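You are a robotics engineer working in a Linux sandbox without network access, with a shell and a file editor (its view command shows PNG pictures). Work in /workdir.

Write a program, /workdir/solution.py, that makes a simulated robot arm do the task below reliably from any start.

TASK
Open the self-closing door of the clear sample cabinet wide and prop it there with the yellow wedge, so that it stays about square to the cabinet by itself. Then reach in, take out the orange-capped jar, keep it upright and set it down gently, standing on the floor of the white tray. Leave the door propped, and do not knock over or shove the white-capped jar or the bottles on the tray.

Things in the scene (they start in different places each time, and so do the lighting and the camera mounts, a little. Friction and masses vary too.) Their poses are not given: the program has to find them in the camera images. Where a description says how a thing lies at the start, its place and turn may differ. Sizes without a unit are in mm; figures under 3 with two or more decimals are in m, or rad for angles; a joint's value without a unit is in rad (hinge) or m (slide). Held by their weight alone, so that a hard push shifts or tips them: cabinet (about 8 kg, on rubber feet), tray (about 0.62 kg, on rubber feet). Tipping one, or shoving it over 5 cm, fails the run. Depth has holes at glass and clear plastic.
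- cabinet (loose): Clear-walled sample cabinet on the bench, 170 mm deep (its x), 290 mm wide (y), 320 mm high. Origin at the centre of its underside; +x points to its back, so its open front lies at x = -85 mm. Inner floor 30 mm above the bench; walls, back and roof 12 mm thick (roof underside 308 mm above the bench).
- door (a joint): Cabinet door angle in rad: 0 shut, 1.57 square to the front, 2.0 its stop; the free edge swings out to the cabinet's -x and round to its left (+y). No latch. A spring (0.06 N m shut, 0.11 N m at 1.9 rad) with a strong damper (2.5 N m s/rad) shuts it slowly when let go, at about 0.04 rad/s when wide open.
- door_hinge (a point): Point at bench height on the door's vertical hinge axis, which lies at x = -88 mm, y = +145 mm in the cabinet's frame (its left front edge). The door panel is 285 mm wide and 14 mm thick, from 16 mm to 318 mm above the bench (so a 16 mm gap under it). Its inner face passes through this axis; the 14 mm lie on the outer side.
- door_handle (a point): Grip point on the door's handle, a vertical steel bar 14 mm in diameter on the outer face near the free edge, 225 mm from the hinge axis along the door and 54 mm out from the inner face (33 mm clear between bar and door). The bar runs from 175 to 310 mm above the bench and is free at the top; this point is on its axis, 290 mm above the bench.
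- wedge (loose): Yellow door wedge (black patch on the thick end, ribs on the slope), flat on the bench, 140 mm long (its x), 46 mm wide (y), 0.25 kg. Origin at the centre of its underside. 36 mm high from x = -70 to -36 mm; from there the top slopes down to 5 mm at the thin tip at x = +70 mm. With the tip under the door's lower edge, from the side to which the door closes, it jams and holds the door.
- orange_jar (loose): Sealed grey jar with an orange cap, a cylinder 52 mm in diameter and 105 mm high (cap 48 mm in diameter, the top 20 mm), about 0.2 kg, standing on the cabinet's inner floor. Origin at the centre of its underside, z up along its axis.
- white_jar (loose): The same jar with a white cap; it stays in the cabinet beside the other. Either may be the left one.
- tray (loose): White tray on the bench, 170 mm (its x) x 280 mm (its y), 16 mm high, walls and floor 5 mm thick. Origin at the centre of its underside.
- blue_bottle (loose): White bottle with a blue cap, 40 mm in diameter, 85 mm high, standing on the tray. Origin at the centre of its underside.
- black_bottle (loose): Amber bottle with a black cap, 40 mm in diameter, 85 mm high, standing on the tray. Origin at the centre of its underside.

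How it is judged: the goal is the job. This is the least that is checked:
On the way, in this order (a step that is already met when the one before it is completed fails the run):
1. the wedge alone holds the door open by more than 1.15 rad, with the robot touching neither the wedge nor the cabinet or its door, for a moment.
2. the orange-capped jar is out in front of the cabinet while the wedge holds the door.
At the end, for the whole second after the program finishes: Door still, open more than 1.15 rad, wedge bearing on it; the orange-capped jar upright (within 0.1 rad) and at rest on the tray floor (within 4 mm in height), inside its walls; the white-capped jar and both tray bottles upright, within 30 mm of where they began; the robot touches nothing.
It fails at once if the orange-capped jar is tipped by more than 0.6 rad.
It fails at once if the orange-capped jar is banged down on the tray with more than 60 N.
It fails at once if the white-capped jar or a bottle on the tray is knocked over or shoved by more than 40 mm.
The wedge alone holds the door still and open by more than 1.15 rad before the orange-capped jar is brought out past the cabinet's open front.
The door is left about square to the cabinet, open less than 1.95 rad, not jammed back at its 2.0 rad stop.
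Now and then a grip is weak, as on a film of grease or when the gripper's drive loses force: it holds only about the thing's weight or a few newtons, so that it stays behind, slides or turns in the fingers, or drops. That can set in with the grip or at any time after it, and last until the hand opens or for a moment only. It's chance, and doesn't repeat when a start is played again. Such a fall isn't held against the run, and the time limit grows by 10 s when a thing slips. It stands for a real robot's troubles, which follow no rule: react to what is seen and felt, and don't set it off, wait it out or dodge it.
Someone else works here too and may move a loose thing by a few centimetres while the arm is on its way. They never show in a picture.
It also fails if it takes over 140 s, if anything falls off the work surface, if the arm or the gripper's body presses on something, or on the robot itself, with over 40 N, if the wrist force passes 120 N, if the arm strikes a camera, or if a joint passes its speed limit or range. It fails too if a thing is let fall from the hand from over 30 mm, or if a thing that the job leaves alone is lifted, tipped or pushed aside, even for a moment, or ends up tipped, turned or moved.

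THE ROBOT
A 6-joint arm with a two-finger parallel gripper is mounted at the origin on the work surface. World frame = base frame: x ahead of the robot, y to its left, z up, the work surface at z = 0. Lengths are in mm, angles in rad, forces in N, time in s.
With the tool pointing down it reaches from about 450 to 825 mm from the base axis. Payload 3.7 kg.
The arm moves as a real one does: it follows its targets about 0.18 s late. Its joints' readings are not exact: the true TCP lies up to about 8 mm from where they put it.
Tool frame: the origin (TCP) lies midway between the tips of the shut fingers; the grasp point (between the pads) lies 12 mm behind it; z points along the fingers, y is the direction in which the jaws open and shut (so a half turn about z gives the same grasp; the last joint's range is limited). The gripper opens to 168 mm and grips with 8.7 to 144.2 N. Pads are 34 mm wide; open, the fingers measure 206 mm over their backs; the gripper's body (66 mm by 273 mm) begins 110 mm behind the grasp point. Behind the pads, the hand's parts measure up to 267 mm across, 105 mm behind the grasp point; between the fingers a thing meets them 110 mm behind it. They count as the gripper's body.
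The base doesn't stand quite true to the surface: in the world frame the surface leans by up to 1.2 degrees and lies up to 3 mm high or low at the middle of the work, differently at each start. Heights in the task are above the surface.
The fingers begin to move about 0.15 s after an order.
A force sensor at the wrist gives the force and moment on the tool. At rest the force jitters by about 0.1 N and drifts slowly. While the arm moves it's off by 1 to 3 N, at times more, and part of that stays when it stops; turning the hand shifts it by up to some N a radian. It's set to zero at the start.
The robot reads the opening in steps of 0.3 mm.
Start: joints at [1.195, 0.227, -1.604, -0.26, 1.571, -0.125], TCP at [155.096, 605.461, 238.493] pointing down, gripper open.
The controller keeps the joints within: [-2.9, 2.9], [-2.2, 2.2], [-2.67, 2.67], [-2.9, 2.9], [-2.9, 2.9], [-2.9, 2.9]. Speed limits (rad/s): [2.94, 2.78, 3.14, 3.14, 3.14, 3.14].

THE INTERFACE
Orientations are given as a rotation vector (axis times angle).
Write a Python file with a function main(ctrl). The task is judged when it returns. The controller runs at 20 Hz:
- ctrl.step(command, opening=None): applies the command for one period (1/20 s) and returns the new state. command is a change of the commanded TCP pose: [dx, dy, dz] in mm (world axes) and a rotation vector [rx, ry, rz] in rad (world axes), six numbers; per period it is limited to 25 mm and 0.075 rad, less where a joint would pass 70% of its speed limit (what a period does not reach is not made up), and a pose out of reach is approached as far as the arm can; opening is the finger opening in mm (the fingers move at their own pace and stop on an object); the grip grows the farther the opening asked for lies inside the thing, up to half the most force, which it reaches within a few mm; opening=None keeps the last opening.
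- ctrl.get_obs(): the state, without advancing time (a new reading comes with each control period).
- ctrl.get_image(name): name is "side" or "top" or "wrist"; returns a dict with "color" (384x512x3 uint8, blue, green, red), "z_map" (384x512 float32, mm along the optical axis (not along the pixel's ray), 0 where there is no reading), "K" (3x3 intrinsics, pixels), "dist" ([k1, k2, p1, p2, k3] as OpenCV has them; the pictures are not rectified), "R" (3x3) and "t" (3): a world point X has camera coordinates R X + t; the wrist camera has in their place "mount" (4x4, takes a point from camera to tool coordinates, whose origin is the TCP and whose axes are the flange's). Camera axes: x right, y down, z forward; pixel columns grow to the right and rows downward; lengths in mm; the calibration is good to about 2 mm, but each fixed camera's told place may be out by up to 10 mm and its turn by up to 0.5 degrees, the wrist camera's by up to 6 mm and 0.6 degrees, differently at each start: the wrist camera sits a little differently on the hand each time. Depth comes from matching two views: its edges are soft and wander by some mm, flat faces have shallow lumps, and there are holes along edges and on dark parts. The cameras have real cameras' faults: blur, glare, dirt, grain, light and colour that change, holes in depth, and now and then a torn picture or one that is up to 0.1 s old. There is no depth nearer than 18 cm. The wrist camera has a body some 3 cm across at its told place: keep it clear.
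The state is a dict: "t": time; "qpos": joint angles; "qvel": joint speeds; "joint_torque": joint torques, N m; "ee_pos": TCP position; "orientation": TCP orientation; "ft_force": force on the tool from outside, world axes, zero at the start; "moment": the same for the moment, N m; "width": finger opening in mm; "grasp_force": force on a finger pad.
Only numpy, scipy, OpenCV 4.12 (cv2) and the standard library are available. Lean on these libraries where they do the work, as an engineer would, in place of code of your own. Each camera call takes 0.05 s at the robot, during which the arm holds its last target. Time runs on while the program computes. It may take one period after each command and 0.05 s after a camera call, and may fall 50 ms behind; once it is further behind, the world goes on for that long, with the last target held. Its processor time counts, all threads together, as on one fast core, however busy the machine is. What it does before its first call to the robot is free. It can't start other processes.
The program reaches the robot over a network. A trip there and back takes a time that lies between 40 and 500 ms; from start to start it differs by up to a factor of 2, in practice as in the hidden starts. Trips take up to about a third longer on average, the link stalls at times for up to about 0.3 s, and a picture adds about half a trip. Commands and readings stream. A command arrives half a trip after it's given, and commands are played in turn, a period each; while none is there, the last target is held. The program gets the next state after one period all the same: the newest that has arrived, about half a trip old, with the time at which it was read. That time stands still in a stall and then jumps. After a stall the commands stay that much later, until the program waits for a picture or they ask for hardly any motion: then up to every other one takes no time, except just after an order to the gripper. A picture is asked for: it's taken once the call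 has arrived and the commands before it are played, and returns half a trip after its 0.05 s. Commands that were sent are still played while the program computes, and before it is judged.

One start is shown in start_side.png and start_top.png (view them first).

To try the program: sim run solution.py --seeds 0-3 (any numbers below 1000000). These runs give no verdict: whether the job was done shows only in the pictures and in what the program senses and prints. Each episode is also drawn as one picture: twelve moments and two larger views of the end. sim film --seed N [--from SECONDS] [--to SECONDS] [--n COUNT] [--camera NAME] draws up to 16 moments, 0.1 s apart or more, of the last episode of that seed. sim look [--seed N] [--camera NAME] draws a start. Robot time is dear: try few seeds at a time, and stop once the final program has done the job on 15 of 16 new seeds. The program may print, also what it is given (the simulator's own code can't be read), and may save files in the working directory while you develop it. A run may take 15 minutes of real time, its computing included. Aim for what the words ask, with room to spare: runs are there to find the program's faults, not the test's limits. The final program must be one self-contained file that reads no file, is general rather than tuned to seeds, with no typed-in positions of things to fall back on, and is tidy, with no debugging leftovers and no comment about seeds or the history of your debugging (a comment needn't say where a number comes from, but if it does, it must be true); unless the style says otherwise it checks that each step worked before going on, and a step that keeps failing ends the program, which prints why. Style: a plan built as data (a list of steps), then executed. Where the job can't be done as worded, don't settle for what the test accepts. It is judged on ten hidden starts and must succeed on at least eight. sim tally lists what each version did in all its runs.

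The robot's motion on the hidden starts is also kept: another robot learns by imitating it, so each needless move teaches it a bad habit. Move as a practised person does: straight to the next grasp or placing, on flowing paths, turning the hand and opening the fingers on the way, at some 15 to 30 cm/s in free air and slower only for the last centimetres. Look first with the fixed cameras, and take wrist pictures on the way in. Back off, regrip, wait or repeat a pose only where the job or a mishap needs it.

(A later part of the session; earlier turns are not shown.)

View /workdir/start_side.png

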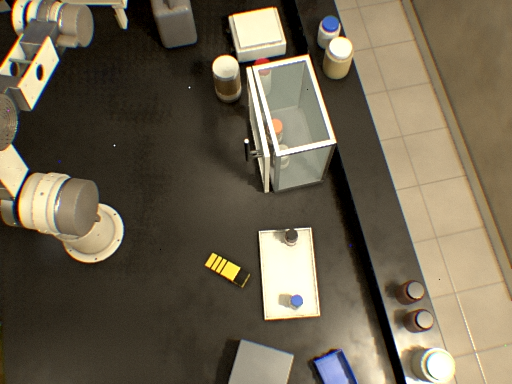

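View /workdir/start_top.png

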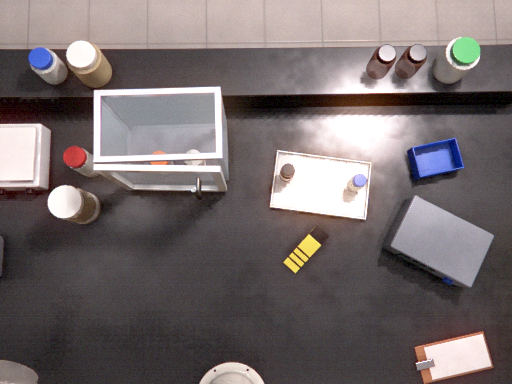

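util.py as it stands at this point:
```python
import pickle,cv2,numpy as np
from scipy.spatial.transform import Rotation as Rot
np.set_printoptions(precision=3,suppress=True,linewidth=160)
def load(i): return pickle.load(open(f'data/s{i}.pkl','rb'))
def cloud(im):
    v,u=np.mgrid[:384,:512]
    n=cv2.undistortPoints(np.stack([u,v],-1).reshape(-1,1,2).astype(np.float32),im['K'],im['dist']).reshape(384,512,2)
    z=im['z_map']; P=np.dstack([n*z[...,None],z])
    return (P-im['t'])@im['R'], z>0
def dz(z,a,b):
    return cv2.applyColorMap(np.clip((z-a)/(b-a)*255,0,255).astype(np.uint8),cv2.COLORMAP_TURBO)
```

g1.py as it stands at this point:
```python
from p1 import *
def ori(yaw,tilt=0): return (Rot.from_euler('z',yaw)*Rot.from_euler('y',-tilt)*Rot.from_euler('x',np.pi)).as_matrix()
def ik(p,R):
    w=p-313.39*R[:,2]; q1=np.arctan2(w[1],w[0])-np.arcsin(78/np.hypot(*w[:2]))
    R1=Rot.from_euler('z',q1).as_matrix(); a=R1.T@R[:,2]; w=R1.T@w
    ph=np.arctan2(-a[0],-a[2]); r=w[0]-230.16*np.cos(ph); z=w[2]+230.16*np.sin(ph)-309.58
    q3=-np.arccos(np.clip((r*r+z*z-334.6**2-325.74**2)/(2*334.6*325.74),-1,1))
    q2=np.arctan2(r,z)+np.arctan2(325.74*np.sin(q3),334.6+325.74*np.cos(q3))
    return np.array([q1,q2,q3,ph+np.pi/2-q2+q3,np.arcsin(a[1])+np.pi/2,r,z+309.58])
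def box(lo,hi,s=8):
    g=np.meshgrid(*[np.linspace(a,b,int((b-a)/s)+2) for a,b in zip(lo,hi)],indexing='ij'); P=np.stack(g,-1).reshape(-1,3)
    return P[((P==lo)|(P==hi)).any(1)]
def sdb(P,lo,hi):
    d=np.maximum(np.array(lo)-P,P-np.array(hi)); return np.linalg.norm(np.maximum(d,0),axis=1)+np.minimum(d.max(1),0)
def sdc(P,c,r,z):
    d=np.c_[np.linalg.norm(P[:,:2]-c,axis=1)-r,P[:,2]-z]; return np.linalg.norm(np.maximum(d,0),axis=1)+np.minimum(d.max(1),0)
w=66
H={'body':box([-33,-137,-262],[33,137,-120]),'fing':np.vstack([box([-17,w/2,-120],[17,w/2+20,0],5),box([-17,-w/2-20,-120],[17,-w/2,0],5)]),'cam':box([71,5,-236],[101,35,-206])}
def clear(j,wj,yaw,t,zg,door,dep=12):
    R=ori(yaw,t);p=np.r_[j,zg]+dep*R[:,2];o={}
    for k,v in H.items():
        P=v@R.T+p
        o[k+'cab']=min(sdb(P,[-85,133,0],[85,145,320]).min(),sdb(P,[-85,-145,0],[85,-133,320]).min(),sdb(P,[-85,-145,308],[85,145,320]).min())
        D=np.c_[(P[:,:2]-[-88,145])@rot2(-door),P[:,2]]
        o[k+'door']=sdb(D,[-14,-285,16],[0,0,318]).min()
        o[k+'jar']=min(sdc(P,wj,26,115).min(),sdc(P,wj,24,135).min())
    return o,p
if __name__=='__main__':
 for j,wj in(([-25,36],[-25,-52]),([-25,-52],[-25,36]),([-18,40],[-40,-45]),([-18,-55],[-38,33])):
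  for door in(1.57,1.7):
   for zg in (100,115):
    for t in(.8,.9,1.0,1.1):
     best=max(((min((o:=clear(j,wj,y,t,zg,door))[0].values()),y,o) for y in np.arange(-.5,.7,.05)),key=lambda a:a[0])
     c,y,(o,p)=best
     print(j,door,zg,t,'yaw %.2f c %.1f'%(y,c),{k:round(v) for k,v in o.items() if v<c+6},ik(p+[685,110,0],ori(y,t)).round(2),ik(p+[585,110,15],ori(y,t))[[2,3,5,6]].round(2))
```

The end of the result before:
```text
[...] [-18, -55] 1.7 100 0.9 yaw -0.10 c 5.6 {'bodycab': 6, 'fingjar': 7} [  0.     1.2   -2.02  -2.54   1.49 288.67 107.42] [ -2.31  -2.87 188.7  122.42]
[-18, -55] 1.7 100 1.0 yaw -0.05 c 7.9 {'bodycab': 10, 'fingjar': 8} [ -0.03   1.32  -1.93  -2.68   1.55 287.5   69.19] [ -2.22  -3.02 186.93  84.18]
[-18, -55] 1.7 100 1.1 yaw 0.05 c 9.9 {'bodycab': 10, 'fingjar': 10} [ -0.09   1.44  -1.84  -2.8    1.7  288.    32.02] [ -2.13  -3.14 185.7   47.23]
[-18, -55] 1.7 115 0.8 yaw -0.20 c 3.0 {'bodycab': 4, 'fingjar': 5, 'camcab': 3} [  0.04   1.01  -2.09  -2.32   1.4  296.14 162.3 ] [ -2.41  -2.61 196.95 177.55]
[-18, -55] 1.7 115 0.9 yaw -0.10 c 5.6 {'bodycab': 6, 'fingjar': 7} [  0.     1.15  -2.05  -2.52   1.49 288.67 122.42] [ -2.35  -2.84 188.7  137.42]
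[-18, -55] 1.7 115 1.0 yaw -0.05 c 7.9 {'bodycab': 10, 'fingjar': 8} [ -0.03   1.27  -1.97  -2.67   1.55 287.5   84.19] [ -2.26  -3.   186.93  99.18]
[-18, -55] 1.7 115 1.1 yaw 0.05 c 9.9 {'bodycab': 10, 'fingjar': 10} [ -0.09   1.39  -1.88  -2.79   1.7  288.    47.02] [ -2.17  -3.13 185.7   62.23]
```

```bash
cd /workdir; cat > g2.py <<'E'
from g1 import *
import g1
def sdb(P,lo,hi):
    d=np.maximum(np.array(lo)-P,P-np.array(hi)); return np.linalg.norm(np.maximum(d,0),axis=-1)+np.minimum(d.max(-1),0)
def edges(lo,hi,s):
    P=box(lo,hi,s); return P[((P==lo)|(P==hi)).sum(1)>=2]
def mk(w): return {'body':box([-33,-137,-262],[33,137,-120],12),'fing':np.vstack([box([-17,w/2,-120],[17,w/2+19,0],6),box([-17,-w/2-19,-120],[17,-w/2,0],6)]),'cam':box([71,5,-236],[101,35,-206],15)}
g1.H=mk(60)
for j,wj in(([-25,36],[-25,-52]),([-18,40],[-40,-45]),([-38,33],[-18,-52]),([-18,-55],[-38,33])):
  for door,dep,zg in((1.6,4,120),(1.7,4,120),(1.8,4,120),(1.7,0,120),(1.7,4,105)):
    for t in(.7,.8,.9,1.0):
     res=[(min((o:=clear(j,wj,y,t,zg,door,dep))[0].values()),y,o) for y in np.arange(-.3,1.1,.03)]
     c,y,(o,p)=max(res,key=lambda a:a[0])
     print(j,door,dep,zg,t,'yaw %.2f c %.1f'%(y,c),{k:round(v) for k,v in o.items() if v<c+5})
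E
python3 g2.py
```

```text
[-25, 36] 1.6 4 120 0.7 yaw 0.36 c -0.9 {'bodycab': 0, 'bodydoor': -1, 'camcab': 0}
[-25, 36] 1.6 4 120 0.8 yaw 0.36 c 0.1 {'bodycab': 0, 'bodydoor': 3}
[-25, 36] 1.6 4 120 0.9 yaw 0.33 c 3.4 {'bodycab': 3, 'bodydoor': 4}
[-25, 36] 1.6 4 120 1.0 yaw 0.33 c 3.4 {'bodycab': 3, 'bodydoor': 7}
[-25, 36] 1.7 4 120 0.7 yaw 0.36 c 0.2 {'bodycab': 0, 'bodydoor': 2, 'camcab': 0}
[-25, 36] 1.7 4 120 0.8 yaw 0.33 c 3.5 {'bodycab': 3, 'bodydoor': 4, 'camcab': 8}
[-25, 36] 1.7 4 120 0.9 yaw 0.30 c 4.7 {'bodycab': 7, 'bodydoor': 5, 'fingjar': 9}
[-25, 36] 1.7 4 120 1.0 yaw 0.30 c 6.7 {'bodycab': 7, 'bodydoor': 9, 'fingjar': 9}
[-25, 36] 1.8 4 120 0.7 yaw 0.33 c 0.5 {'bodycab': 3, 'bodydoor': 2, 'camcab': 0}
[-25, 36] 1.8 4 120 0.8 yaw 0.30 c 4.0 {'bodycab': 7, 'bodydoor': 4}
[-25, 36] 1.8 4 120 0.9 yaw 0.30 c 6.7 {'bodycab': 7, 'bodydoor': 9, 'fingjar': 9}
[-25, 36] 1.8 4 120 1.0 yaw 0.27 c 9.7 {'bodycab': 10, 'bodydoor': 10, 'fingjar': 10}
[-25, 36] 1.7 0 120 0.7 yaw 0.33 c 0.2 {'bodycab': 4, 'bodydoor': 0, 'camcab': 4}
[-25, 36] 1.7 0 120 0.8 yaw 0.33 c 3.4 {'bodycab': 3, 'bodydoor': 5}
[-25, 36] 1.7 0 120 0.9 yaw 0.30 c 6.0 {'bodycab': 7, 'bodydoor': 6, 'fingjar': 9}
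[-25, 36] 1.7 0 120 1.0 yaw 0.30 c 6.7 {'bodycab': 7, 'bodydoor': 10, 'fingjar': 9}
[-25, 36] 1.7 4 105 0.7 yaw -0.12 c -2.6 {'bodycab': -3, 'bodydoor': -3, 'camcab': 1}
[-25, 36] 1.7 4 105 0.8 yaw 0.30 c 0.5 {'bodydoor': 0, 'camcab': 1}
[-25, 36] 1.7 4 105 0.9 yaw 0.30 c 4.7 {'bodycab': 7, 'bodydoor': 5, 'fingjar': 9}
[-25, 36] 1.7 4 105 1.0 yaw 0.30 c 6.7 {'bodycab': 7, 'bodydoor': 9, 'fingjar': 9}
[-18, 40] 1.6 4 120 0.7 yaw 0.39 c -3.4 {'bodycab': -3, 'bodydoor': -2, 'camcab': 0}
[-18, 40] 1.6 4 120 0.8 yaw 0.36 c -1.0 {'bodycab': 1, 'bodydoor': -1, 'fingjar': 2, 'camcab': 3}
[-18, 40] 1.6 4 120 0.9 yaw 0.36 c -0.1 {'bodycab': 1, 'bodydoor': 3, 'fingjar': 0}
[-18, 40] 1.6 4 120 1.0 yaw 0.33 c 0.3 {'bodycab': 5, 'bodydoor': 3, 'fingjar': 0}
[-18, 40] 1.7 4 120 0.7 yaw 0.36 c -3.4 {'bodycab': -3, 'bodydoor': -3, 'camcab': 0}
[-18, 40] 1.7 4 120 0.8 yaw 0.36 c 1.4 {'bodycab': 1, 'bodydoor': 2, 'fingjar': 2, 'camcab': 3}
[-18, 40] 1.7 4 120 0.9 yaw 0.33 c 0.8 {'bodycab': 5, 'bodydoor': 3, 'fingjar': 1}
[-18, 40] 1.7 4 120 1.0 yaw 0.30 c 1.8 {'bodydoor': 4, 'fingjar': 2}
[-18, 40] 1.8 4 120 0.7 yaw 0.36 c -3.4 {'bodycab': -3, 'bodydoor': 0, 'camcab': 0}
[-18, 40] 1.8 4 120 0.8 yaw 0.33 c 2.2 {'bodycab': 5, 'bodydoor': 2, 'fingjar': 2, 'camcab': 5}
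[-18, 40] 1.8 4 120 0.9 yaw 0.30 c 1.9 {'bodydoor': 4, 'fingjar': 2}
[-18, 40] 1.8 4 120 1.0 yaw 0.27 c 3.1 {'bodydoor': 4, 'fingjar': 3}
[-18, 40] 1.7 0 120 0.7 yaw 0.36 c -2.3 {'bodycab': -2, 'bodydoor': -1}
[-18, 40] 1.7 0 120 0.8 yaw 0.36 c 1.1 {'bodycab': 2, 'bodydoor': 4, 'fingjar': 1}
[-18, 40] 1.7 0 120 0.9 yaw 0.30 c 1.1 {'bodydoor': 1, 'fingjar': 2}
[-18, 40] 1.7 0 120 1.0 yaw 0.30 c 1.7 {'bodydoor': 5, 'fingjar': 2}
[-18, 40] 1.7 4 105 0.7 yaw -0.09 c -3.5 {'bodycab': -2, 'bodydoor': -4, 'camcab': -2}
[-18, 40] 1.7 4 105 0.8 yaw 0.33 c -1.8 {'bodydoor': -1, 'fingjar': 0, 'camcab': -2}
[-18, 40] 1.7 4 105 0.9 yaw 0.33 c 0.1 {'bodycab': 5, 'bodydoor': 3, 'fingjar': 0}
[-18, 40] 1.7 4 105 1.0 yaw 0.27 c -0.1 {'bodydoor': 0, 'fingjar': 1}
[-38, 33] 1.6 4 120 0.7 yaw 0.36 c 1.8 {'bodycab': 2, 'bodydoor': 3}
[-38, 33] 1.6 4 120 0.8 yaw 0.33 c 3.4 {'bodycab': 5, 'bodydoor': 3}
[-38, 33] 1.6 4 120 0.9 yaw 0.33 c 4.8 {'bodycab': 5, 'bodydoor': 7}
[-38, 33] 1.6 4 120 1.0 yaw 0.30 c 6.6 {'bodycab': 8, 'bodydoor': 7}
[-38, 33] 1.7 4 120 0.7 yaw 0.33 c 3.8 {'bodycab': 5, 'bodydoor': 4}
[-38, 33] 1.7 4 120 0.8 yaw 0.30 c 5.1 {'bodycab': 8, 'bodydoor': 5}
[-38, 33] 1.7 4 120 0.9 yaw 0.30 c 7.7 {'bodycab': 8, 'bodydoor': 9, 'fingjar': 12}
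[-38, 33] 1.7 4 120 1.0 yaw 0.27 c 9.4 {'bodycab': 10, 'bodydoor': 9, 'fingjar': 12}
[-38, 33] 1.8 4 120 0.7 yaw 0.33 c 4.8 {'bodycab': 5, 'bodydoor': 8, 'camcab': 9}
[-38, 33] 1.8 4 120 0.8 yaw 0.30 c 7.7 {'bodycab': 8, 'bodydoor': 10, 'fingjar': 12}
[-38, 33] 1.8 4 120 0.9 yaw 0.27 c 10.5 {'bodycab': 10, 'bodydoor': 11, 'fingjar': 12}
[-38, 33] 1.8 4 120 1.0 yaw 0.24 c 11.6 {'bodycab': 13, 'bodydoor': 12, 'fingjar': 12}
[-38, 33] 1.7 0 120 0.7 yaw 0.33 c 4.8 {'bodycab': 5, 'bodydoor': 5}
[-38, 33] 1.7 0 120 0.8 yaw 0.30 c 6.3 {'bodycab': 8, 'bodydoor': 6}
[-38, 33] 1.7 0 120 0.9 yaw 0.30 c 7.7 {'bodycab': 8, 'bodydoor': 11, 'fingjar': 12}
[-38, 33] 1.7 0 120 1.0 yaw 0.27 c 10.5 {'bodycab': 10, 'bodydoor': 11, 'fingjar': 12}
[-38, 33] 1.7 4 105 0.7 yaw 0.30 c 0.5 {'bodydoor': 1, 'camcab': 0}
[-38, 33] 1.7 4 105 0.8 yaw 0.30 c 5.1 {'bodycab': 8, 'bodydoor': 5}
[-38, 33] 1.7 4 105 0.9 yaw 0.30 c 7.7 {'bodycab': 8, 'bodydoor': 9, 'fingjar': 12}
[-38, 33] 1.7 4 105 1.0 yaw 0.27 c 9.4 {'bodycab': 10, 'bodydoor': 9, 'fingjar': 12}
[-18, -55] 1.6 4 120 0.7 yaw -0.27 c 6.3 {'bodycab': 6, 'fingjar': 7, 'camcab': 7}
[-18, -55] 1.6 4 120 0.8 yaw -0.21 c 8.9 {'bodycab': 11, 'fingjar': 9}
[-18, -55] 1.6 4 120 0.9 yaw -0.09 c 11.1 {'bodycab': 11, 'fingjar': 11}
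[-18, -55] 1.6 4 120 1.0 yaw -0.00 c 12.8 {'bodycab': 13, 'fingjar': 13}
[-18, -55] 1.7 4 120 0.7 yaw -0.27 c 6.3 {'bodycab': 6, 'fingjar': 7, 'camcab': 7}
[-18, -55] 1.7 4 120 0.8 yaw -0.21 c 8.9 {'bodycab': 11, 'fingjar': 9}
[-18, -55] 1.7 4 120 0.9 yaw -0.09 c 11.1 {'bodycab': 11, 'fingjar': 11}
[-18, -55] 1.7 4 120 1.0 yaw -0.00 c 12.8 {'bodycab': 13, 'fingjar': 13}
[-18, -55] 1.8 4 120 0.7 yaw -0.27 c 6.3 {'bodycab': 6, 'fingjar': 7, 'camcab': 7}
[-18, -55] 1.8 4 120 0.8 yaw -0.21 c 8.9 {'bodycab': 11, 'fingjar': 9}
[-18, -55] 1.8 4 120 0.9 yaw -0.09 c 11.1 {'bodycab': 11, 'fingjar': 11}
[-18, -55] 1.8 4 120 1.0 yaw -0.00 c 12.8 {'bodycab': 13, 'fingjar': 13}
[-18, -55] 1.7 0 120 0.7 yaw -0.24 c 6.0 {'bodycab': 6, 'fingjar': 8, 'camcab': 10}
[-18, -55] 1.7 0 120 0.8 yaw -0.18 c 10.0 {'bodycab': 11, 'fingjar': 10}
[-18, -55] 1.7 0 120 0.9 yaw -0.06 c 11.7 {'bodycab': 12, 'fingjar': 12}
[-18, -55] 1.7 0 120 1.0 yaw 0.03 c 13.5 {'bodycab': 14, 'fingjar': 14}
[-18, -55] 1.7 4 105 0.7 yaw -0.30 c -1.9 {'camcab': -2}
[-18, -55] 1.7 4 105 0.8 yaw -0.18 c 7.2 {'bodycab': 8, 'fingjar': 8, 'camcab': 7}
[-18, -55] 1.7 4 105 0.9 yaw -0.09 c 10.9 {'bodycab': 11, 'fingjar': 11}
[-18, -55] 1.7 4 105 1.0 yaw -0.00 c 12.8 {'bodycab': 13, 'fingjar': 13}
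```

```bash
cd /workdir; cat > explore2.py <<'E'
import pickle, numpy as np
from scipy.spatial.transform import Rotation as Rot
np.set_printoptions(precision=2,suppress=True,linewidth=200)
def main(ctrl):
    o=ctrl.get_obs()
    st={'p':o['ee_pos'].copy(),'R':Rot.from_rotvec(o['orientation'])}
    f=open('ex2.txt','w')
    def ori(yaw,tilt=0): return Rot.from_euler('z',yaw)*Rot.from_euler('y',-tilt)*Rot.from_euler('x',np.pi)
    def at(r,z,h=1.35): return Rot.from_euler('z',h).apply([r,78,z])
    def go(p,R,T,w=None,ev=6,fmax=99):
        p0,R0=st['p'],st['R']; n=int(T*20); rv=(R*R0.inv()).as_rotvec()
        for i in range(1,n+1):
            o=ctrl.step(np.r_[(p-p0)/n,rv/n],w); st['p']=p0+(p-p0)*i/n
            if i%ev==0: print('%.2f'%o['t'],o['qpos'],o['joint_torque'],o['ft_force'],'%.1f %.1f'%(o['ee_pos'][2],st['p'][2]),o['width'].__round__(1),file=f,flush=True)
            if o['ft_force'][2]>fmax: break
        st['R']=R
    go(at(400,60),ori(1.35-1.57),3,30,20)
    go(at(392,22),ori(1.35-1.57),1,30,20)
    go(at(392,-25),ori(1.35-1.57),6,30,3,5)
    go(st['p'],st['R'],.6,30,2)
    go(at(420,100),ori(1.35),2,30,20)
    go(at(560,120),ori(1.35,.7),2,60,20)
    go(at(560,120),ori(1.35,.87),2,60)
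    go(at(500,120),ori(1.35,.87),4,60,4)
E
sim run explore2.py --seeds 0; cat ex2.txt
```

```text
seed 0: stopped at 6.79 s: the force at the wrist passed 120 N (6.79 s)
  peaks (forces smoothed over 0.04 s; joint_speed as a share of its limit): {'wrist_N': 123.49, 'joint_speed': 0.19}
seed 0 drawn, picture: /workdir/pics/film_15_0.png
1 run
0.88 [ 1.21  0.14 -1.82 -0.39  1.57  0.18] [  3.25 -45.03  28.39  -9.92  -0.13   0.34] [-0.06  0.07 -0.44] 205.2 178.6 82.6
1.87 [ 1.26  0.01 -2.16 -0.6   1.57  0.74] [  3.27 -35.06  26.01  -9.92  -0.29   0.32] [ 0.66 -0.03 -0.24] 146.5 119.3 30.1
2.88 [ 1.32 -0.05 -2.46 -0.85  1.57  1.31] [  3.42 -26.19  21.93  -9.98  -0.39   0.35] [ 0.76 -0.78 -0.33] 86.8 60.0 30.1
3.88 [ 1.35  0.06 -2.62 -1.11  1.57  1.57] [  2.98 -16.56  16.85  -9.93  -0.38   0.28] [ 0.57 -0.55 -0.04] 39.1 22.0 30.1
4.03 [ 1.35  0.09 -2.63 -1.14  1.57  1.57] [  3.01 -17.35  16.02  -9.94  -0.36   0.29] [0.17 0.05 0.01] 33.3 20.8 30.1
4.17 [ 1.35  0.12 -2.63 -1.18  1.57  1.57] [  3.04 -17.95  15.17  -9.94  -0.38   0.28] [ 0.42 -0.71 -0.06] 27.6 19.6 30.1
4.32 [ 1.35  0.14 -2.64 -1.2   1.57  1.57] [  3.14 -37.59  15.8   -9.74  -0.38   0.29] [ 0.46 -0.65 -1.13] 22.6 18.5 30.1
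4.47 [ 1.35  0.15 -2.64 -1.22  1.57  1.57] [  3.17 -21.22  14.21  -9.74  -0.37   0.29] [ 0.5  -0.32 -0.54] 21.3 17.3 30.1
4.62 [ 1.35  0.16 -2.64 -1.23  1.57  1.57] [  3.21 -18.82  13.96  -9.8   -0.38   0.29] [ 0.25 -0.84 -0.11] 20.6 16.1 30.1
4.78 [ 1.35  0.16 -2.64 -1.23  1.57  1.57] [  3.25 -20.87  13.86  -9.87  -0.38   0.28] [ 0.14 -0.96 -0.15] 19.1 14.9 30.1
4.92 [ 1.35  0.17 -2.64 -1.24  1.57  1.57] [  3.3  -20.92  13.67  -9.87  -0.38   0.27] [ 0.51 -0.49 -0.14] 17.8 13.8 30.1
5.08 [ 1.35  0.18 -2.64 -1.25  1.57  1.57] [  3.35 -20.82  13.47  -9.86  -0.38   0.29] [ 0.39 -0.89 -0.38] 16.6 12.6 30.1
5.22 [ 1.35  0.18 -2.64 -1.26  1.57  1.57] [  3.38 -20.96  13.27  -9.85  -0.39   0.29] [ 0.33 -0.88  0.02] 15.4 11.4 30.1
5.38 [ 1.35  0.19 -2.64 -1.26  1.57  1.57] [  3.43 -21.13  13.1   -9.87  -0.39   0.28] [ 0.26 -0.42 -0.07] 14.2 10.2 30.1
5.53 [ 1.35  0.2  -2.64 -1.27  1.57  1.57] [  3.48 -21.29  12.91  -9.86  -0.4    0.27] [ 0.38 -0.96 -0.  ] 13.0 9.1 30.1
5.67 [ 1.35  0.21 -2.64 -1.28  1.57  1.57] [  3.5  -21.43  12.73  -9.86  -0.39   0.29] [ 0.65 -0.72  0.01] 11.8 7.9 30.1
5.83 [ 1.35  0.21 -2.64 -1.29  1.57  1.57] [  3.54 -21.6   12.54  -9.84  -0.4    0.29] [ 0.43 -0.69 -0.2 ] 10.7 6.7 30.1
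5.97 [ 1.35  0.22 -2.64 -1.29  1.57  1.57] [  3.11 -21.75  12.37  -9.85  -0.4    0.28] [ 0.58 -0.73  0.04] 9.5 5.6 30.1
6.12 [ 1.35  0.23 -2.64 -1.3   1.57  1.57] [  2.96 -21.92  12.19  -9.85  -0.41   0.29] [ 0.44 -0.35 -0.35] 8.3 4.4 30.1
6.27 [ 1.35  0.23 -2.64 -1.31  1.57  1.57] [  2.73 -22.08  12.02  -9.85  -0.4    0.29] [ 0.4  -0.83 -0.39] 7.2 3.2 30.1
6.42 [ 1.35  0.24 -2.65 -1.31  1.57  1.57] [  2.51 -22.24  11.83  -9.84  -0.4    0.28] [ 0.33 -0.57 -0.36] 6.0 2.0 30.1
6.58 [ 1.35  0.25 -2.65 -1.32  1.57  1.57] [  2.27 -22.4   11.64  -9.86  -0.41   0.28] [ 0.28 -0.57 -0.14] 4.8 0.9 30.1
```

```bash
cd /workdir; python3 - <<'E'
s=open('explore2.py').read()
i=s.index("    go(at(400,60)");j=s.index("    go(at(560,120),ori(1.35,.7)")
s=s[:i]+s[j:]
open('explore2.py','w').write(s)
E
sim run explore2.py --seeds 0; cat ex2.txt
```

```text
seed 0: stopped at 3.93 s: the arm or the gripper's body pressed on something with over 40 N (3.93 s)
  peaks (forces smoothed over 0.04 s; joint_speed as a share of its limit): {'wrist_N': 2.41, 'joint_speed': 0.44}
seed 0 drawn, picture: /workdir/pics/film_16_0.png
1 run
0.88 [ 1.22  0.12 -2.02 -0.76  1.59 -0.1 ] [  3.45 -32.52  26.84 -10.87   0.38   0.3 ] [-0.17  0.14 -0.15] 205.8 179.0 82.6
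1.87 [ 1.3   0.43 -2.48 -1.89  1.6  -0.04] [  3.77  -9.98  14.   -10.94  -0.33   0.28] [0.17 0.12 0.19] 148.7 120.0 59.9
2.17 [ 1.33  0.71 -2.51 -2.31  1.58 -0.01] [  4.22 -26.45  12.02 -10.16  -0.37   0.29] [-0.79  0.28  0.22] 129.6 120.0 59.9
2.48 [ 1.35  0.88 -2.5  -2.52  1.57 -0.  ] [  2.04 -46.03   5.99  -9.51  -0.38   0.29] [-0.46 -0.03  0.04] 117.7 120.0 59.9
2.77 [ 1.35  0.93 -2.49 -2.59  1.57 -0.  ] [  3.   -36.22   5.    -9.91  -0.38   0.29] [ 0.03  0.   -0.24] 121.2 120.0 59.9
3.08 [ 1.35  0.98 -2.48 -2.65  1.57 -0.  ] [  2.98 -37.18   4.02  -9.84  -0.37   0.29] [0.36 0.26 0.15] 120.6 120.0 59.9
3.37 [ 1.35  1.02 -2.46 -2.71  1.57  0.  ] [  3.02 -37.43   3.15  -9.73  -0.38   0.29] [-0.26 -0.44  0.4 ] 120.5 120.0 59.9
3.67 [ 1.35  1.07 -2.45 -2.76  1.57  0.  ] [  3.02 -37.8    2.34  -9.63  -0.38   0.29] [-0.5   0.16  0.12] 120.5 120.0 59.9
```

View /workdir/pics/film_16_0.png

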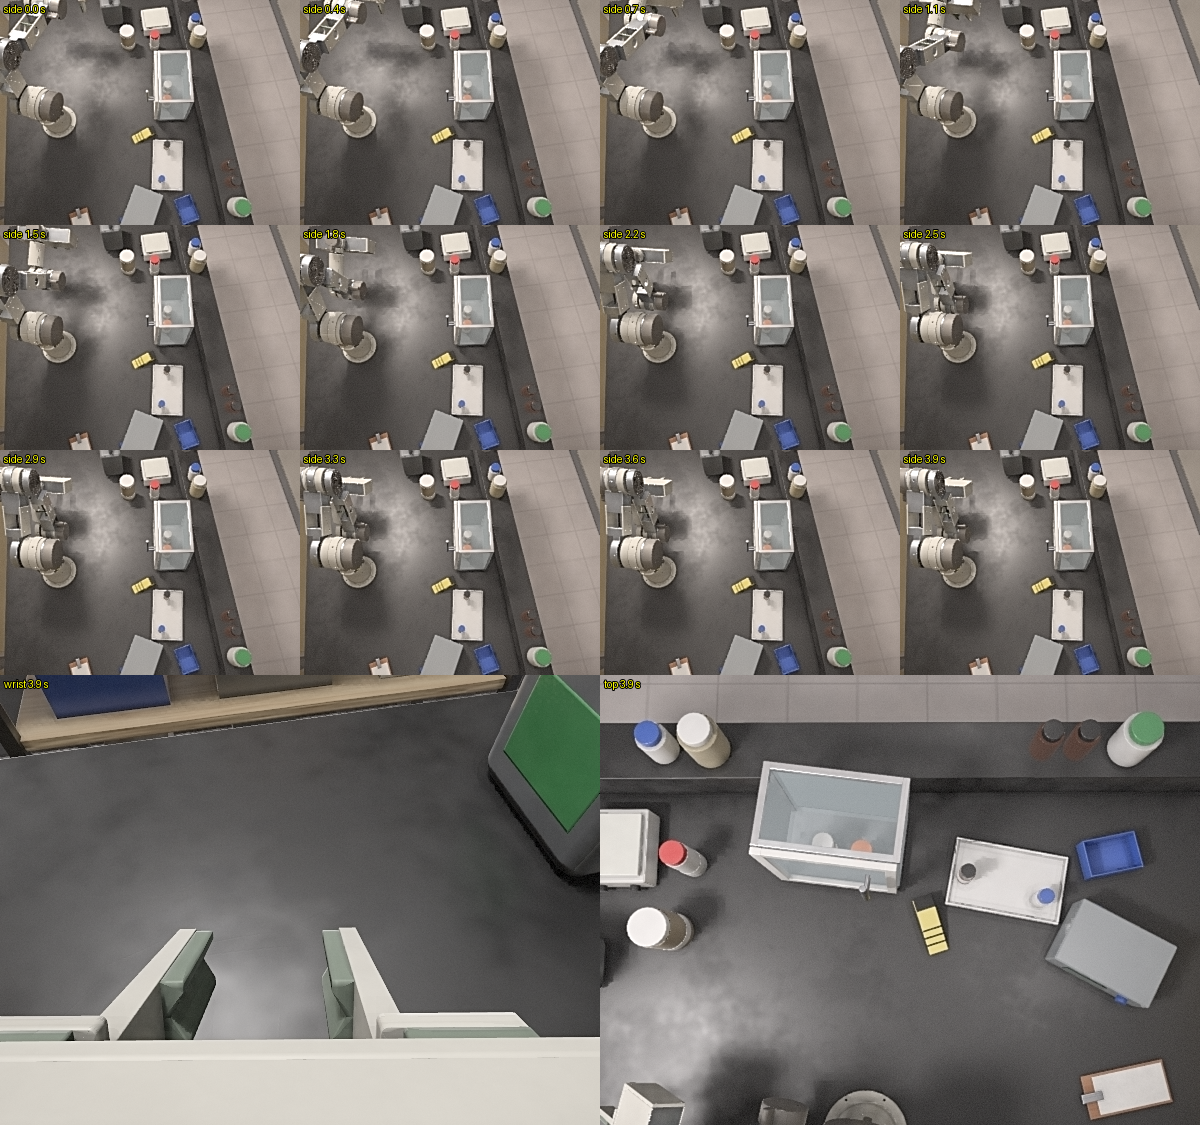

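```bash
cd /workdir; cat > part1.py <<'E'
"""Prop the cabinet door open with the wedge and move the orange-capped jar to the tray.

Lengths are in mm, angles in rad. Planning is done in the bench frame: the world frame turned
and shifted so that the bench is z = 0. A hand pose is [x, y, z, yaw, tilt] of the TCP, with the
jaws always level: at tilt 0 the fingers point down and the wrist camera sits on the yaw side;
a positive tilt swings the fingertips toward the yaw side. A place is [x, y, yaw] of a thing.
The job itself is the list PLAN at the end of the file.
"""
from collections import namedtuple

import cv2
import numpy as np
from scipy import ndimage
from scipy.optimize import least_squares
from scipy.spatial.transform import Rotation

PERIOD = 0.05

# Arm links.
SHOULDER_HEIGHT, SIDE_OFFSET = 309.6, 78.0
UPPER_ARM, FOREARM, WRIST_LINK, TOOL_LENGTH = 334.6, 325.7, 230.2, 313.4
FOLD_LIMIT = 2.68           # elbow or wrist folded further than this comes close to the arm itself
JOINT_SPEED = 1.5           # rad/s
FINGER_THICKNESS = 19.0
FINGER_FACE = 14.0          # tool x of the finger face that the wrist camera sees

# Things.
HINGE = np.array([-88.0, 145.0])
CABINET_FRONT, CABINET_FLOOR, CABINET_TOP = -85.0, 30.0, 320.0
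CABINET_BOXES = [((-85, -145, 0), (85, 145, 30)), ((-85, -145, 308), (85, 145, 320)),
                 ((-85, 133, 0), (85, 145, 320)), ((-85, -145, 0), (85, -133, 320))]
DOOR_BOX = ((-14, -285, 16), (0, 0, 318))
DOOR_CLOSING_RATE = 0.042
HANDLE = np.array([-54.0, -225.0])      # in the door's frame
HANDLE_TOP, HANDLE_SIZE = 310.0, 14.0
WEDGE_SIZE = 46.0
WEDGE_JAM = 32.0            # wedge x at which its slope meets the door's lower edge
JAR_SIZE, JAR_HEIGHT = 52.0, 105.0
TRAY_HALF, TRAY_FLOOR = np.array([85.0, 140.0]), 5.0
BOTTLE_SIZE, BOTTLE_TOP = 40.0, 90.0


class StepFailed(Exception):
    """A step did not work; `resume` names the step to go on from, if not the usual one."""

    def __init__(self, why, resume=None):
        super().__init__(why)
        self.resume = resume


# ---------------------------------------------------------------- geometry

def heading(yaw):
    return np.array([np.cos(yaw), np.sin(yaw)])


def wrap(angle):
    return (angle + np.pi) % (2 * np.pi) - np.pi


def turned(xy, yaw):
    c, s = heading(yaw)
    return np.asarray(xy, float) @ np.array([[c, s], [-s, c]])


def to_bench(place, xy):
    return turned(xy, place[2]) + place[:2]


def to_local(place, xy):
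    return turned(np.asarray(xy) - place[:2], -place[2])


def door_place(cabinet, angle):
    """The door's frame: origin on the hinge, axes as the cabinet's when it is shut."""
    return np.r_[to_bench(cabinet, HINGE), cabinet[2] - angle]


def hand_rotation(poses):
    poses = np.asarray(poses, float)
    angles = np.stack([poses[..., 3], -poses[..., 4], np.full(poses.shape[:-1], np.pi)], -1)
    return Rotation.from_euler("ZYX", angles)


def shifted(pose, back=0.0, up=0.0, turn=0.0, tilt=0.0):
    """The pose drawn back against its own yaw, raised, turned and tilted."""
    return pose + np.r_[-back * heading(pose[3]), up, turn, tilt]


def arm_joints(poses):
    """The first five joint angles for each hand pose, and the height of the fourth joint."""
    poses = np.atleast_2d(poses)
    axis = hand_rotation(poses).apply([0, 0, 1])
    wrist = poses[:, :3] - TOOL_LENGTH * axis
    radius = np.maximum(np.hypot(wrist[:, 0], wrist[:, 1]), SIDE_OFFSET)
    q1 = np.arctan2(wrist[:, 1], wrist[:, 0]) - np.arcsin(SIDE_OFFSET / radius)
    lean = np.arctan2(axis[:, 0] * np.cos(q1) + axis[:, 1] * np.sin(q1), -axis[:, 2])
    q5 = np.arccos(axis[:, 0] * np.sin(q1) - axis[:, 1] * np.cos(q1))
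    r = np.sqrt(radius ** 2 - SIDE_OFFSET ** 2) - WRIST_LINK * np.cos(lean)
    z = wrist[:, 2] - WRIST_LINK * np.sin(lean) - SHOULDER_HEIGHT
    cos_q3 = (r ** 2 + z ** 2 - UPPER_ARM ** 2 - FOREARM ** 2) / (2 * UPPER_ARM * FOREARM)
    q3 = -np.arccos(np.clip(cos_q3, -1, 1))
    q2 = np.arctan2(r, z) + np.arctan2(FOREARM * np.sin(q3), UPPER_ARM + FOREARM * np.cos(q3))
    return np.c_[q1, q2, q3, np.pi / 2 - lean - q2 + q3, q5], z + SHOULDER_HEIGHT


def arm_room(poses):
    """Roughly how many mm each pose leaves before the arm folds too far or meets the bench."""
    q, height = arm_joints(poses)
    return np.minimum(150 * (FOLD_LIMIT - np.abs(q[:, 2:4]).max(1)), height - 65)


def box_distance(points, low, high):
    d = np.maximum(np.subtract(low, points), np.subtract(points, high))
    x, y, z = d[..., 0], d[..., 1], d[..., 2]
    outside = np.sqrt(np.maximum(x, 0) ** 2 + np.maximum(y, 0) ** 2 + np.maximum(z, 0) ** 2)
    return outside + np.minimum(np.maximum(np.maximum(x, y), z), 0)


def cabinet_distance(points, cabinet, door_angle):
    """Signed distance of points from the cabinet and its door."""
    def local(place):
        return np.concatenate([to_local(place, points[..., :2]), points[..., 2:]], -1)

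    inside = local(cabinet)
    return np.min([box_distance(inside, *box) for box in CABINET_BOXES]
                  + [box_distance(local(door_place(cabinet, door_angle)), *DOOR_BOX)], 0)


def cylinder_distance(points, xy, size, top):
    side = np.hypot(points[..., 0] - xy[0], points[..., 1] - xy[1]) - size / 2
    above = points[..., 2] - top
    return np.where((side > 0) & (above > 0), np.hypot(side, above), np.maximum(side, above))


def hand_spheres(opening, camera):
    """Rows [x, y, z, radius] in the tool frame that outline body, fingers, wrist and camera."""
    def lattice(x, y, z):
        return np.stack(np.meshgrid(x, y, z, [0.0]), -1).reshape(-1, 4)

    x, y, z = [-33, 33], [-137, 137], [-262, -120]
    back = opening / 2 + FINGER_THICKNESS
    return np.vstack([lattice(np.linspace(*x, 8), y, z), lattice(x, np.linspace(*y, 24), z),
                      lattice(x, y, np.linspace(*z, 15)),
                      lattice([-17, -6, 6, 17], [-back, back], np.linspace(-110, 0, 12)),
                      [[0, 0, -290, 38], [0, 0, -325, 38], [0, 0, -360, 40], [*camera, 19]]])


def hand_room(poses, spheres, cabinet, door_angle, cylinders=()):
    """The hand's least distance from cabinet, door and upright cylinders, for each pose."""
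    poses = np.atleast_2d(poses)
    points = spheres[:, :3] @ hand_rotation(poses).as_matrix().transpose(0, 2, 1) + poses[:, None, :3]
    distance = cabinet_distance(points, cabinet, door_angle)
    for cylinder in cylinders:
        distance = np.minimum(distance, cylinder_distance(points, *cylinder))
    return (distance - spheres[:, 3]).min(1)


def trajectory(start, legs):
    """One pose per period through the legs (pose, speed), with corners and ends rounded off."""
    times, poses = [0.0], [start]
    for goal, speed in legs:
        line = np.linspace(poses[-1], goal, 9)
        step = line[1] - line[0]
        by_hand = max(np.linalg.norm(step[:3]), 230 * np.linalg.norm(step[3:])) / speed
        by_joints = np.abs(np.diff(arm_joints(line)[0], axis=0)).max(1) / JOINT_SPEED
        times.extend(times[-1] + np.cumsum(np.maximum(by_hand, by_joints) + 1e-6))
        poses.extend(line[1:])
    window = np.hanning(9)[1:-1]
    ticks = PERIOD * np.arange(1 - len(window), np.ceil(times[-1] / PERIOD) + len(window))
    return np.stack([np.convolve(np.interp(ticks, times, column), window / window.sum(), "valid")
                     for column in np.transpose(poses)], 1)[1:]


# ---------------------------------------------------------------- vision

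Shot = namedtuple("Shot", "points colors time")
RAYS = {}


def camera_points(image):
    """The pixels that have depth, as points in the camera's frame, and their colours."""
    key = image["K"].tobytes()
    if key not in RAYS:
        rows, columns = np.indices(image["z_map"].shape)
        pixels = np.stack([columns, rows], -1).reshape(-1, 1, 2).astype(np.float32)
        flat = cv2.undistortPoints(pixels, image["K"], image["dist"])[:, 0]
        RAYS[key] = np.c_[flat, np.ones(len(flat))]
    depth = image["z_map"].ravel()
    seen = depth > 0
    return RAYS[key][seen] * depth[seen, None], image["color"].reshape(-1, 3)[seen]


def bench_plane(points):
    """[a, b, c] of z = a x + b y + c through the lowest large surface."""
    low = points[::11]
    low = low[np.abs(low[:, 2]) < 40]
    if len(low) < 300:
        raise StepFailed("the bench is not in the picture")
    terms = np.c_[low[:, :2], np.ones(len(low))]
    keep = low[:, 2] <= np.percentile(low[:, 2], 70)
    for _ in range(6):
        plane = np.linalg.lstsq(terms[keep], low[keep, 2], rcond=None)[0]
        error = np.abs(terms @ plane - low[:, 2])
        keep = error < 3.2 * np.median(error[keep])
    return plane


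def leaning(slope):
    """The rotation that takes the z axis to the normal of a plane with this slope."""
    return Rotation.from_rotvec([slope[1], -slope[0], 0])


def finger_offset(points, opening):
    """How far the fingertips appear from their true place, given points in the tool frame."""
    x, y, z = points.T
    near = (np.abs(x - 5) < 25) & (np.abs(np.abs(y) - opening / 2 - 10) < 22) & (z > -28) & (z < 12)
    found = []
    for side in (-1, 1):
        finger = points[near & (y * side > 0)]
        if len(finger) < 200:
            raise StepFailed("the fingers are not in the wrist picture")
        face_x = np.percentile(finger[:, 0], 75)
        face = finger[np.abs(finger[:, 0] - face_x) < 2.5]
        found.append([face_x - FINGER_FACE, np.percentile(face[:, 1], [3, 97]).mean(),
                      np.percentile(face[:, 2], 97)])
    return np.mean(found, 0)


def height_map(points, corner, cells, cell):
    """Mean height in each cell of a grid, and which cells have any point."""
    index = np.round((points[:, :2] - corner) / cell).astype(int)
    on = (index.min(1) >= 0) & (index[:, 0] < cells[0]) & (index[:, 1] < cells[1])
    flat = index[on, 0] * cells[1] + index[on, 1]
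    count = np.bincount(flat, minlength=cells[0] * cells[1]).reshape(cells)
    total = np.bincount(flat, points[on, 2], cells[0] * cells[1]).reshape(cells)
    return (total / np.maximum(count, 1)).astype(np.float32), (count > 0).astype(np.float32)


def match_shape(points, shape, half, area, yaws, cell, least_seen=0.4):
    """Where the heights shape(x, y), over the half sizes `half`, best fit the points.

    Returns the place, searched within area = (low corner, high corner), and its misfit:
    0 for a perfect match, 1 for an empty bench.
    """
    reach = int(np.hypot(*half) / cell) + 1
    low, high = np.asarray(area, float)
    cells = ((high - low) / cell).astype(int) + 2 * reach + 1
    height, seen = height_map(points, low - reach * cell, cells, cell)
    offsets = (np.indices((2 * reach + 1,) * 2).transpose(1, 2, 0) - reach) * cell
    best = (None, np.inf)

    def correlate(grid, kernel):
        return cv2.matchTemplate(grid, kernel.astype(np.float32), cv2.TM_CCORR)

    for yaw in yaws:
        local = turned(offsets, -yaw)
        window = (np.abs(local) <= half).all(-1)
        model = shape(local[..., 0], local[..., 1]) * window
        energy = correlate(seen, model ** 2)
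        misfit = 1 + ((correlate(height ** 2, window) - 2 * correlate(height, model))
                      / np.maximum(energy, 1e-6))
        misfit[energy < least_seen * (model ** 2).sum()] = np.inf
        spot = np.unravel_index(misfit.argmin(), misfit.shape)
        if misfit[spot] < best[1]:
            best = (np.r_[low + np.multiply(spot, cell), yaw], float(misfit[spot]))
    return best


def around(xy, radius):
    return xy[:2] - radius, xy[:2] + radius


def clipped(points, top):
    return np.c_[points[:, :2], np.clip(points[:, 2], -top, top)]


def soft_box(x, y, half_x, half_y):
    return np.clip(0.5 + np.minimum(half_x - np.abs(x), half_y - np.abs(y)) / 4, 0, 1)


def find_wedge(shot, area, yaws, cell):
    def shape(x, y):
        return np.interp(x, [-36, 70], [36, 5]) * soft_box(x, y, 70, 23)

    points = clipped(shot.points[shot.points[:, 2] < 200], 60)
    place, misfit = match_shape(points, shape, (80, 35), area, yaws, cell)
    if misfit > 0.3:
        raise StepFailed("the wedge is not seen lying on the bench")
    return place


def find_tray(shot, area, yaws, cell):
    def shape(x, y):
        return 10 * soft_box(x, y, *TRAY_HALF + 1) - 5 * soft_box(x, y, *TRAY_HALF - 6)

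    points = clipped(shot.points[shot.points[:, 2] < 22], 11)
    place, misfit = match_shape(points, shape, TRAY_HALF + 22, area, yaws, cell, 0.3)
    if misfit > 0.65:
        raise StepFailed("the tray is not seen")
    return place


def roof_points(shot):
    return shot.points[np.abs(shot.points[:, 2] - (CABINET_TOP - 2)) < 10]


def find_cabinet(shot, area):
    """A first guess of the cabinet's place, from the frame of its roof; it faces the robot."""
    def shape(x, y):
        return soft_box(x + 10, y, 95, 145) - soft_box(x, y, 70, 130)

    points = shot.points[shot.points[:, 2] < CABINET_TOP + 30]
    marks = np.c_[points[:, :2], points[:, 2] > CABINET_TOP - 15]
    place, misfit = match_shape(marks, shape, (120, 160), area, np.arange(-0.5, 0.51, 0.1), 8)
    if misfit > 0.7:
        raise StepFailed("the cabinet is not seen")
    return place


def door_top_distance(xy, cabinet, angle):
    x, y = to_local(door_place(cabinet, angle), xy).T
    return np.hypot(x + 7, y - np.clip(y, -278, -7))


def fit_roof(shot, cabinet):
    """The cabinet's place refined on the visible part of its roof frame."""
    xy = roof_points(shot)[:, :2]

    def distance(place, xy):
        x, y = (np.abs(to_local(place, xy)) - [78, 138]).T
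        return np.maximum(x, y)

    for reach, scale in ((45, 8), (11, 4)):
        used = xy[(np.abs(distance(cabinet, xy)) < reach) & (to_local(cabinet, xy)[:, 0] > -75 - reach)]
        if len(used) < 150:
            raise StepFailed("the cabinet's roof is not seen")
        used = used[::1 + len(used) // 1200]
        cabinet = least_squares(distance, cabinet, args=(used,), loss="cauchy", f_scale=scale,
                                x_scale=[1, 1, 0.01], xtol=1e-4).x
    return cabinet
E
cat > t1.py <<'E'
from part1 import *
from util import load
import time
AREA=((250,-600),(850,450))
def shot(im):
    P,C=camera_points(im);W=(P-im['t'])@im['R'];pl=bench_plane(W)
    W=leaning(pl).inv().apply(W-[0,0,pl[2]]);return Shot(W,C,0)
import part1
om=part1.match_shape
def ms(*a):
    t=time.process_time();r=om(*a);print('  [%.2f %.2fs]'%(r[1],time.process_time()-t),end='');return r
part1.match_shape=ms
cv2.setNumThreads(1)
for i in range(12):
  d=load(i)
  for n in('top','side'):
    s=shot(d[n]);print(i,n,end='')
    for f in(lambda:find_cabinet(s,AREA),lambda:find_wedge(s,AREA,np.arange(0,6.28,.26),6),lambda:find_tray(s,AREA,np.arange(-.6,.61,.1),6)):
        try: print(f().round(2),end='')
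        except StepFailed as e: print(e,end='')
    print()
E
OMP_NUM_THREADS=1 python3 t1.py
```

```text
0 top  [0.31 0.06s][698.   56.   -0.1]  [0.11 0.10s][ 496.   -156.      3.38]  [0.46 0.07s][ 604.  -348.    -0.2]
0 side  [0.22 0.04s][682.   56.   -0.1]  [0.15 0.07s][ 484.   -144.      3.38]  [0.56 0.06s][ 592.  -342.    -0.2]
1 top  [0.26 0.05s][698.  96.  -0.]  [0.08 0.09s][ 436.   -222.      3.12]  [0.47 0.07s][ 634.  -228.    -0.1]
1 side  [0.27 0.04s][706.  72.  -0.]  [0.11 0.07s][ 442.   -240.      3.12]  [0.55 0.05s][ 640.  -240.    -0.1]
2 top  [0.35 0.05s][706.  168.   -0.1]  [0.10 0.09s][ 472.   -126.      3.64]  [0.47 0.07s][ 634.  -282.    -0.1]
2 side  [0.26 0.05s][714.  176.   -0.1]  [0.11 0.09s][ 478.   -114.      3.64]  [0.70 0.06s]the tray is not seen
3 top  [0.31 0.05s][690.  120.   -0.1]  [0.08 0.09s][ 430.  -126.     2.6]  [0.44 0.06s][ 616. -252.   -0.]
3 side  [0.28 0.05s][690.  128.   -0.1]  [0.14 0.09s][ 424.   -126.      2.86]  [0.83 0.06s]the tray is not seen
4 top  [0.40 0.05s][682.  200.   -0.1]  [0.13 0.07s][532.   -96.     3.38]  [0.50 0.06s][ 616.  -300.     0.1]
4 side  [0.39 0.04s][674.  192.   -0.1]  [0.13 0.07s][ 520.   -108.      3.64]  [0.54 0.05s][ 616.  -306.     0.1]
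5 top  [0.28 0.04s][674. 104.  -0.]  [0.10 0.07s][ 400.   -186.      2.08]  [0.40 0.06s][ 598.  -294.    -0.2]
5 side  [0.30 0.04s][682. 112.  -0.]  [0.15 0.07s][ 412.   -180.      2.08]  [0.46 0.06s][ 604.  -282.    -0.2]
6 top  [0.22 0.05s][698.  200.   -0.1]  [0.08 0.09s][ 436.   -108.      3.64]  [0.45 0.07s][ 640.  -294.    -0.1]
6 side  [0.21 0.05s][690.  208.   -0.1]  [0.14 0.09s][430.   -96.     3.64]  [0.69 0.08s]the tray is not seen
7 top  [0.25 0.04s][698.   80.    0.1]  [0.12 0.07s][478.  -36.    2.6]  [0.51 0.06s][ 640.  -330.     0.2]
7 side  [0.26 0.04s][698.   72.    0.1]  [0.15 0.07s][484.   -36.     2.34]  [0.71 0.05s]the tray is not seen
8 top  [0.36 0.06s][658.   16.    0.1]  [0.09 0.09s][ 352.   -264.      2.34]  [0.48 0.07s][ 592.  -318.    -0.2]
8 side  [0.32 0.05s][666.   24.    0.1]  [0.12 0.09s][ 370.   -252.      2.34]  [0.58 0.07s][ 604.  -306.    -0.2]
9 top  [0.32 0.05s][698.  144.    0.1]  [0.10 0.09s][ 478.   -120.      2.86]  [0.51 0.07s][ 616.  -342.    -0.1]
9 side  [0.24 0.05s][674.  160.    0.1]  [0.11 0.08s][ 466.  -108.     2.6]  [0.60 0.07s][ 604.  -336.    -0.1]
10 top  [0.19 0.05s][690.  112.   -0.1]  [0.10 0.07s][ 430.   -150.      2.34]  [0.47 0.06s][ 610.  -360.    -0.1]
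10 side  [0.21 0.04s][682.  128.   -0.1]  [0.11 0.09s][ 418.   -132.      2.34]  [0.55 0.07s][ 598.  -342.    -0.1]
11 top  [0.18 0.05s][682.  152.   -0.1]  [0.17 0.09s][ 430.   -216.      3.12]  [0.54 0.06s][ 604.  -276.     0.2]
11 side  [0.27 0.05s][698.  152.   -0.1]  [0.15 0.08s][ 436.   -204.      2.86]  [0.66 0.06s]the tray is not seen
```

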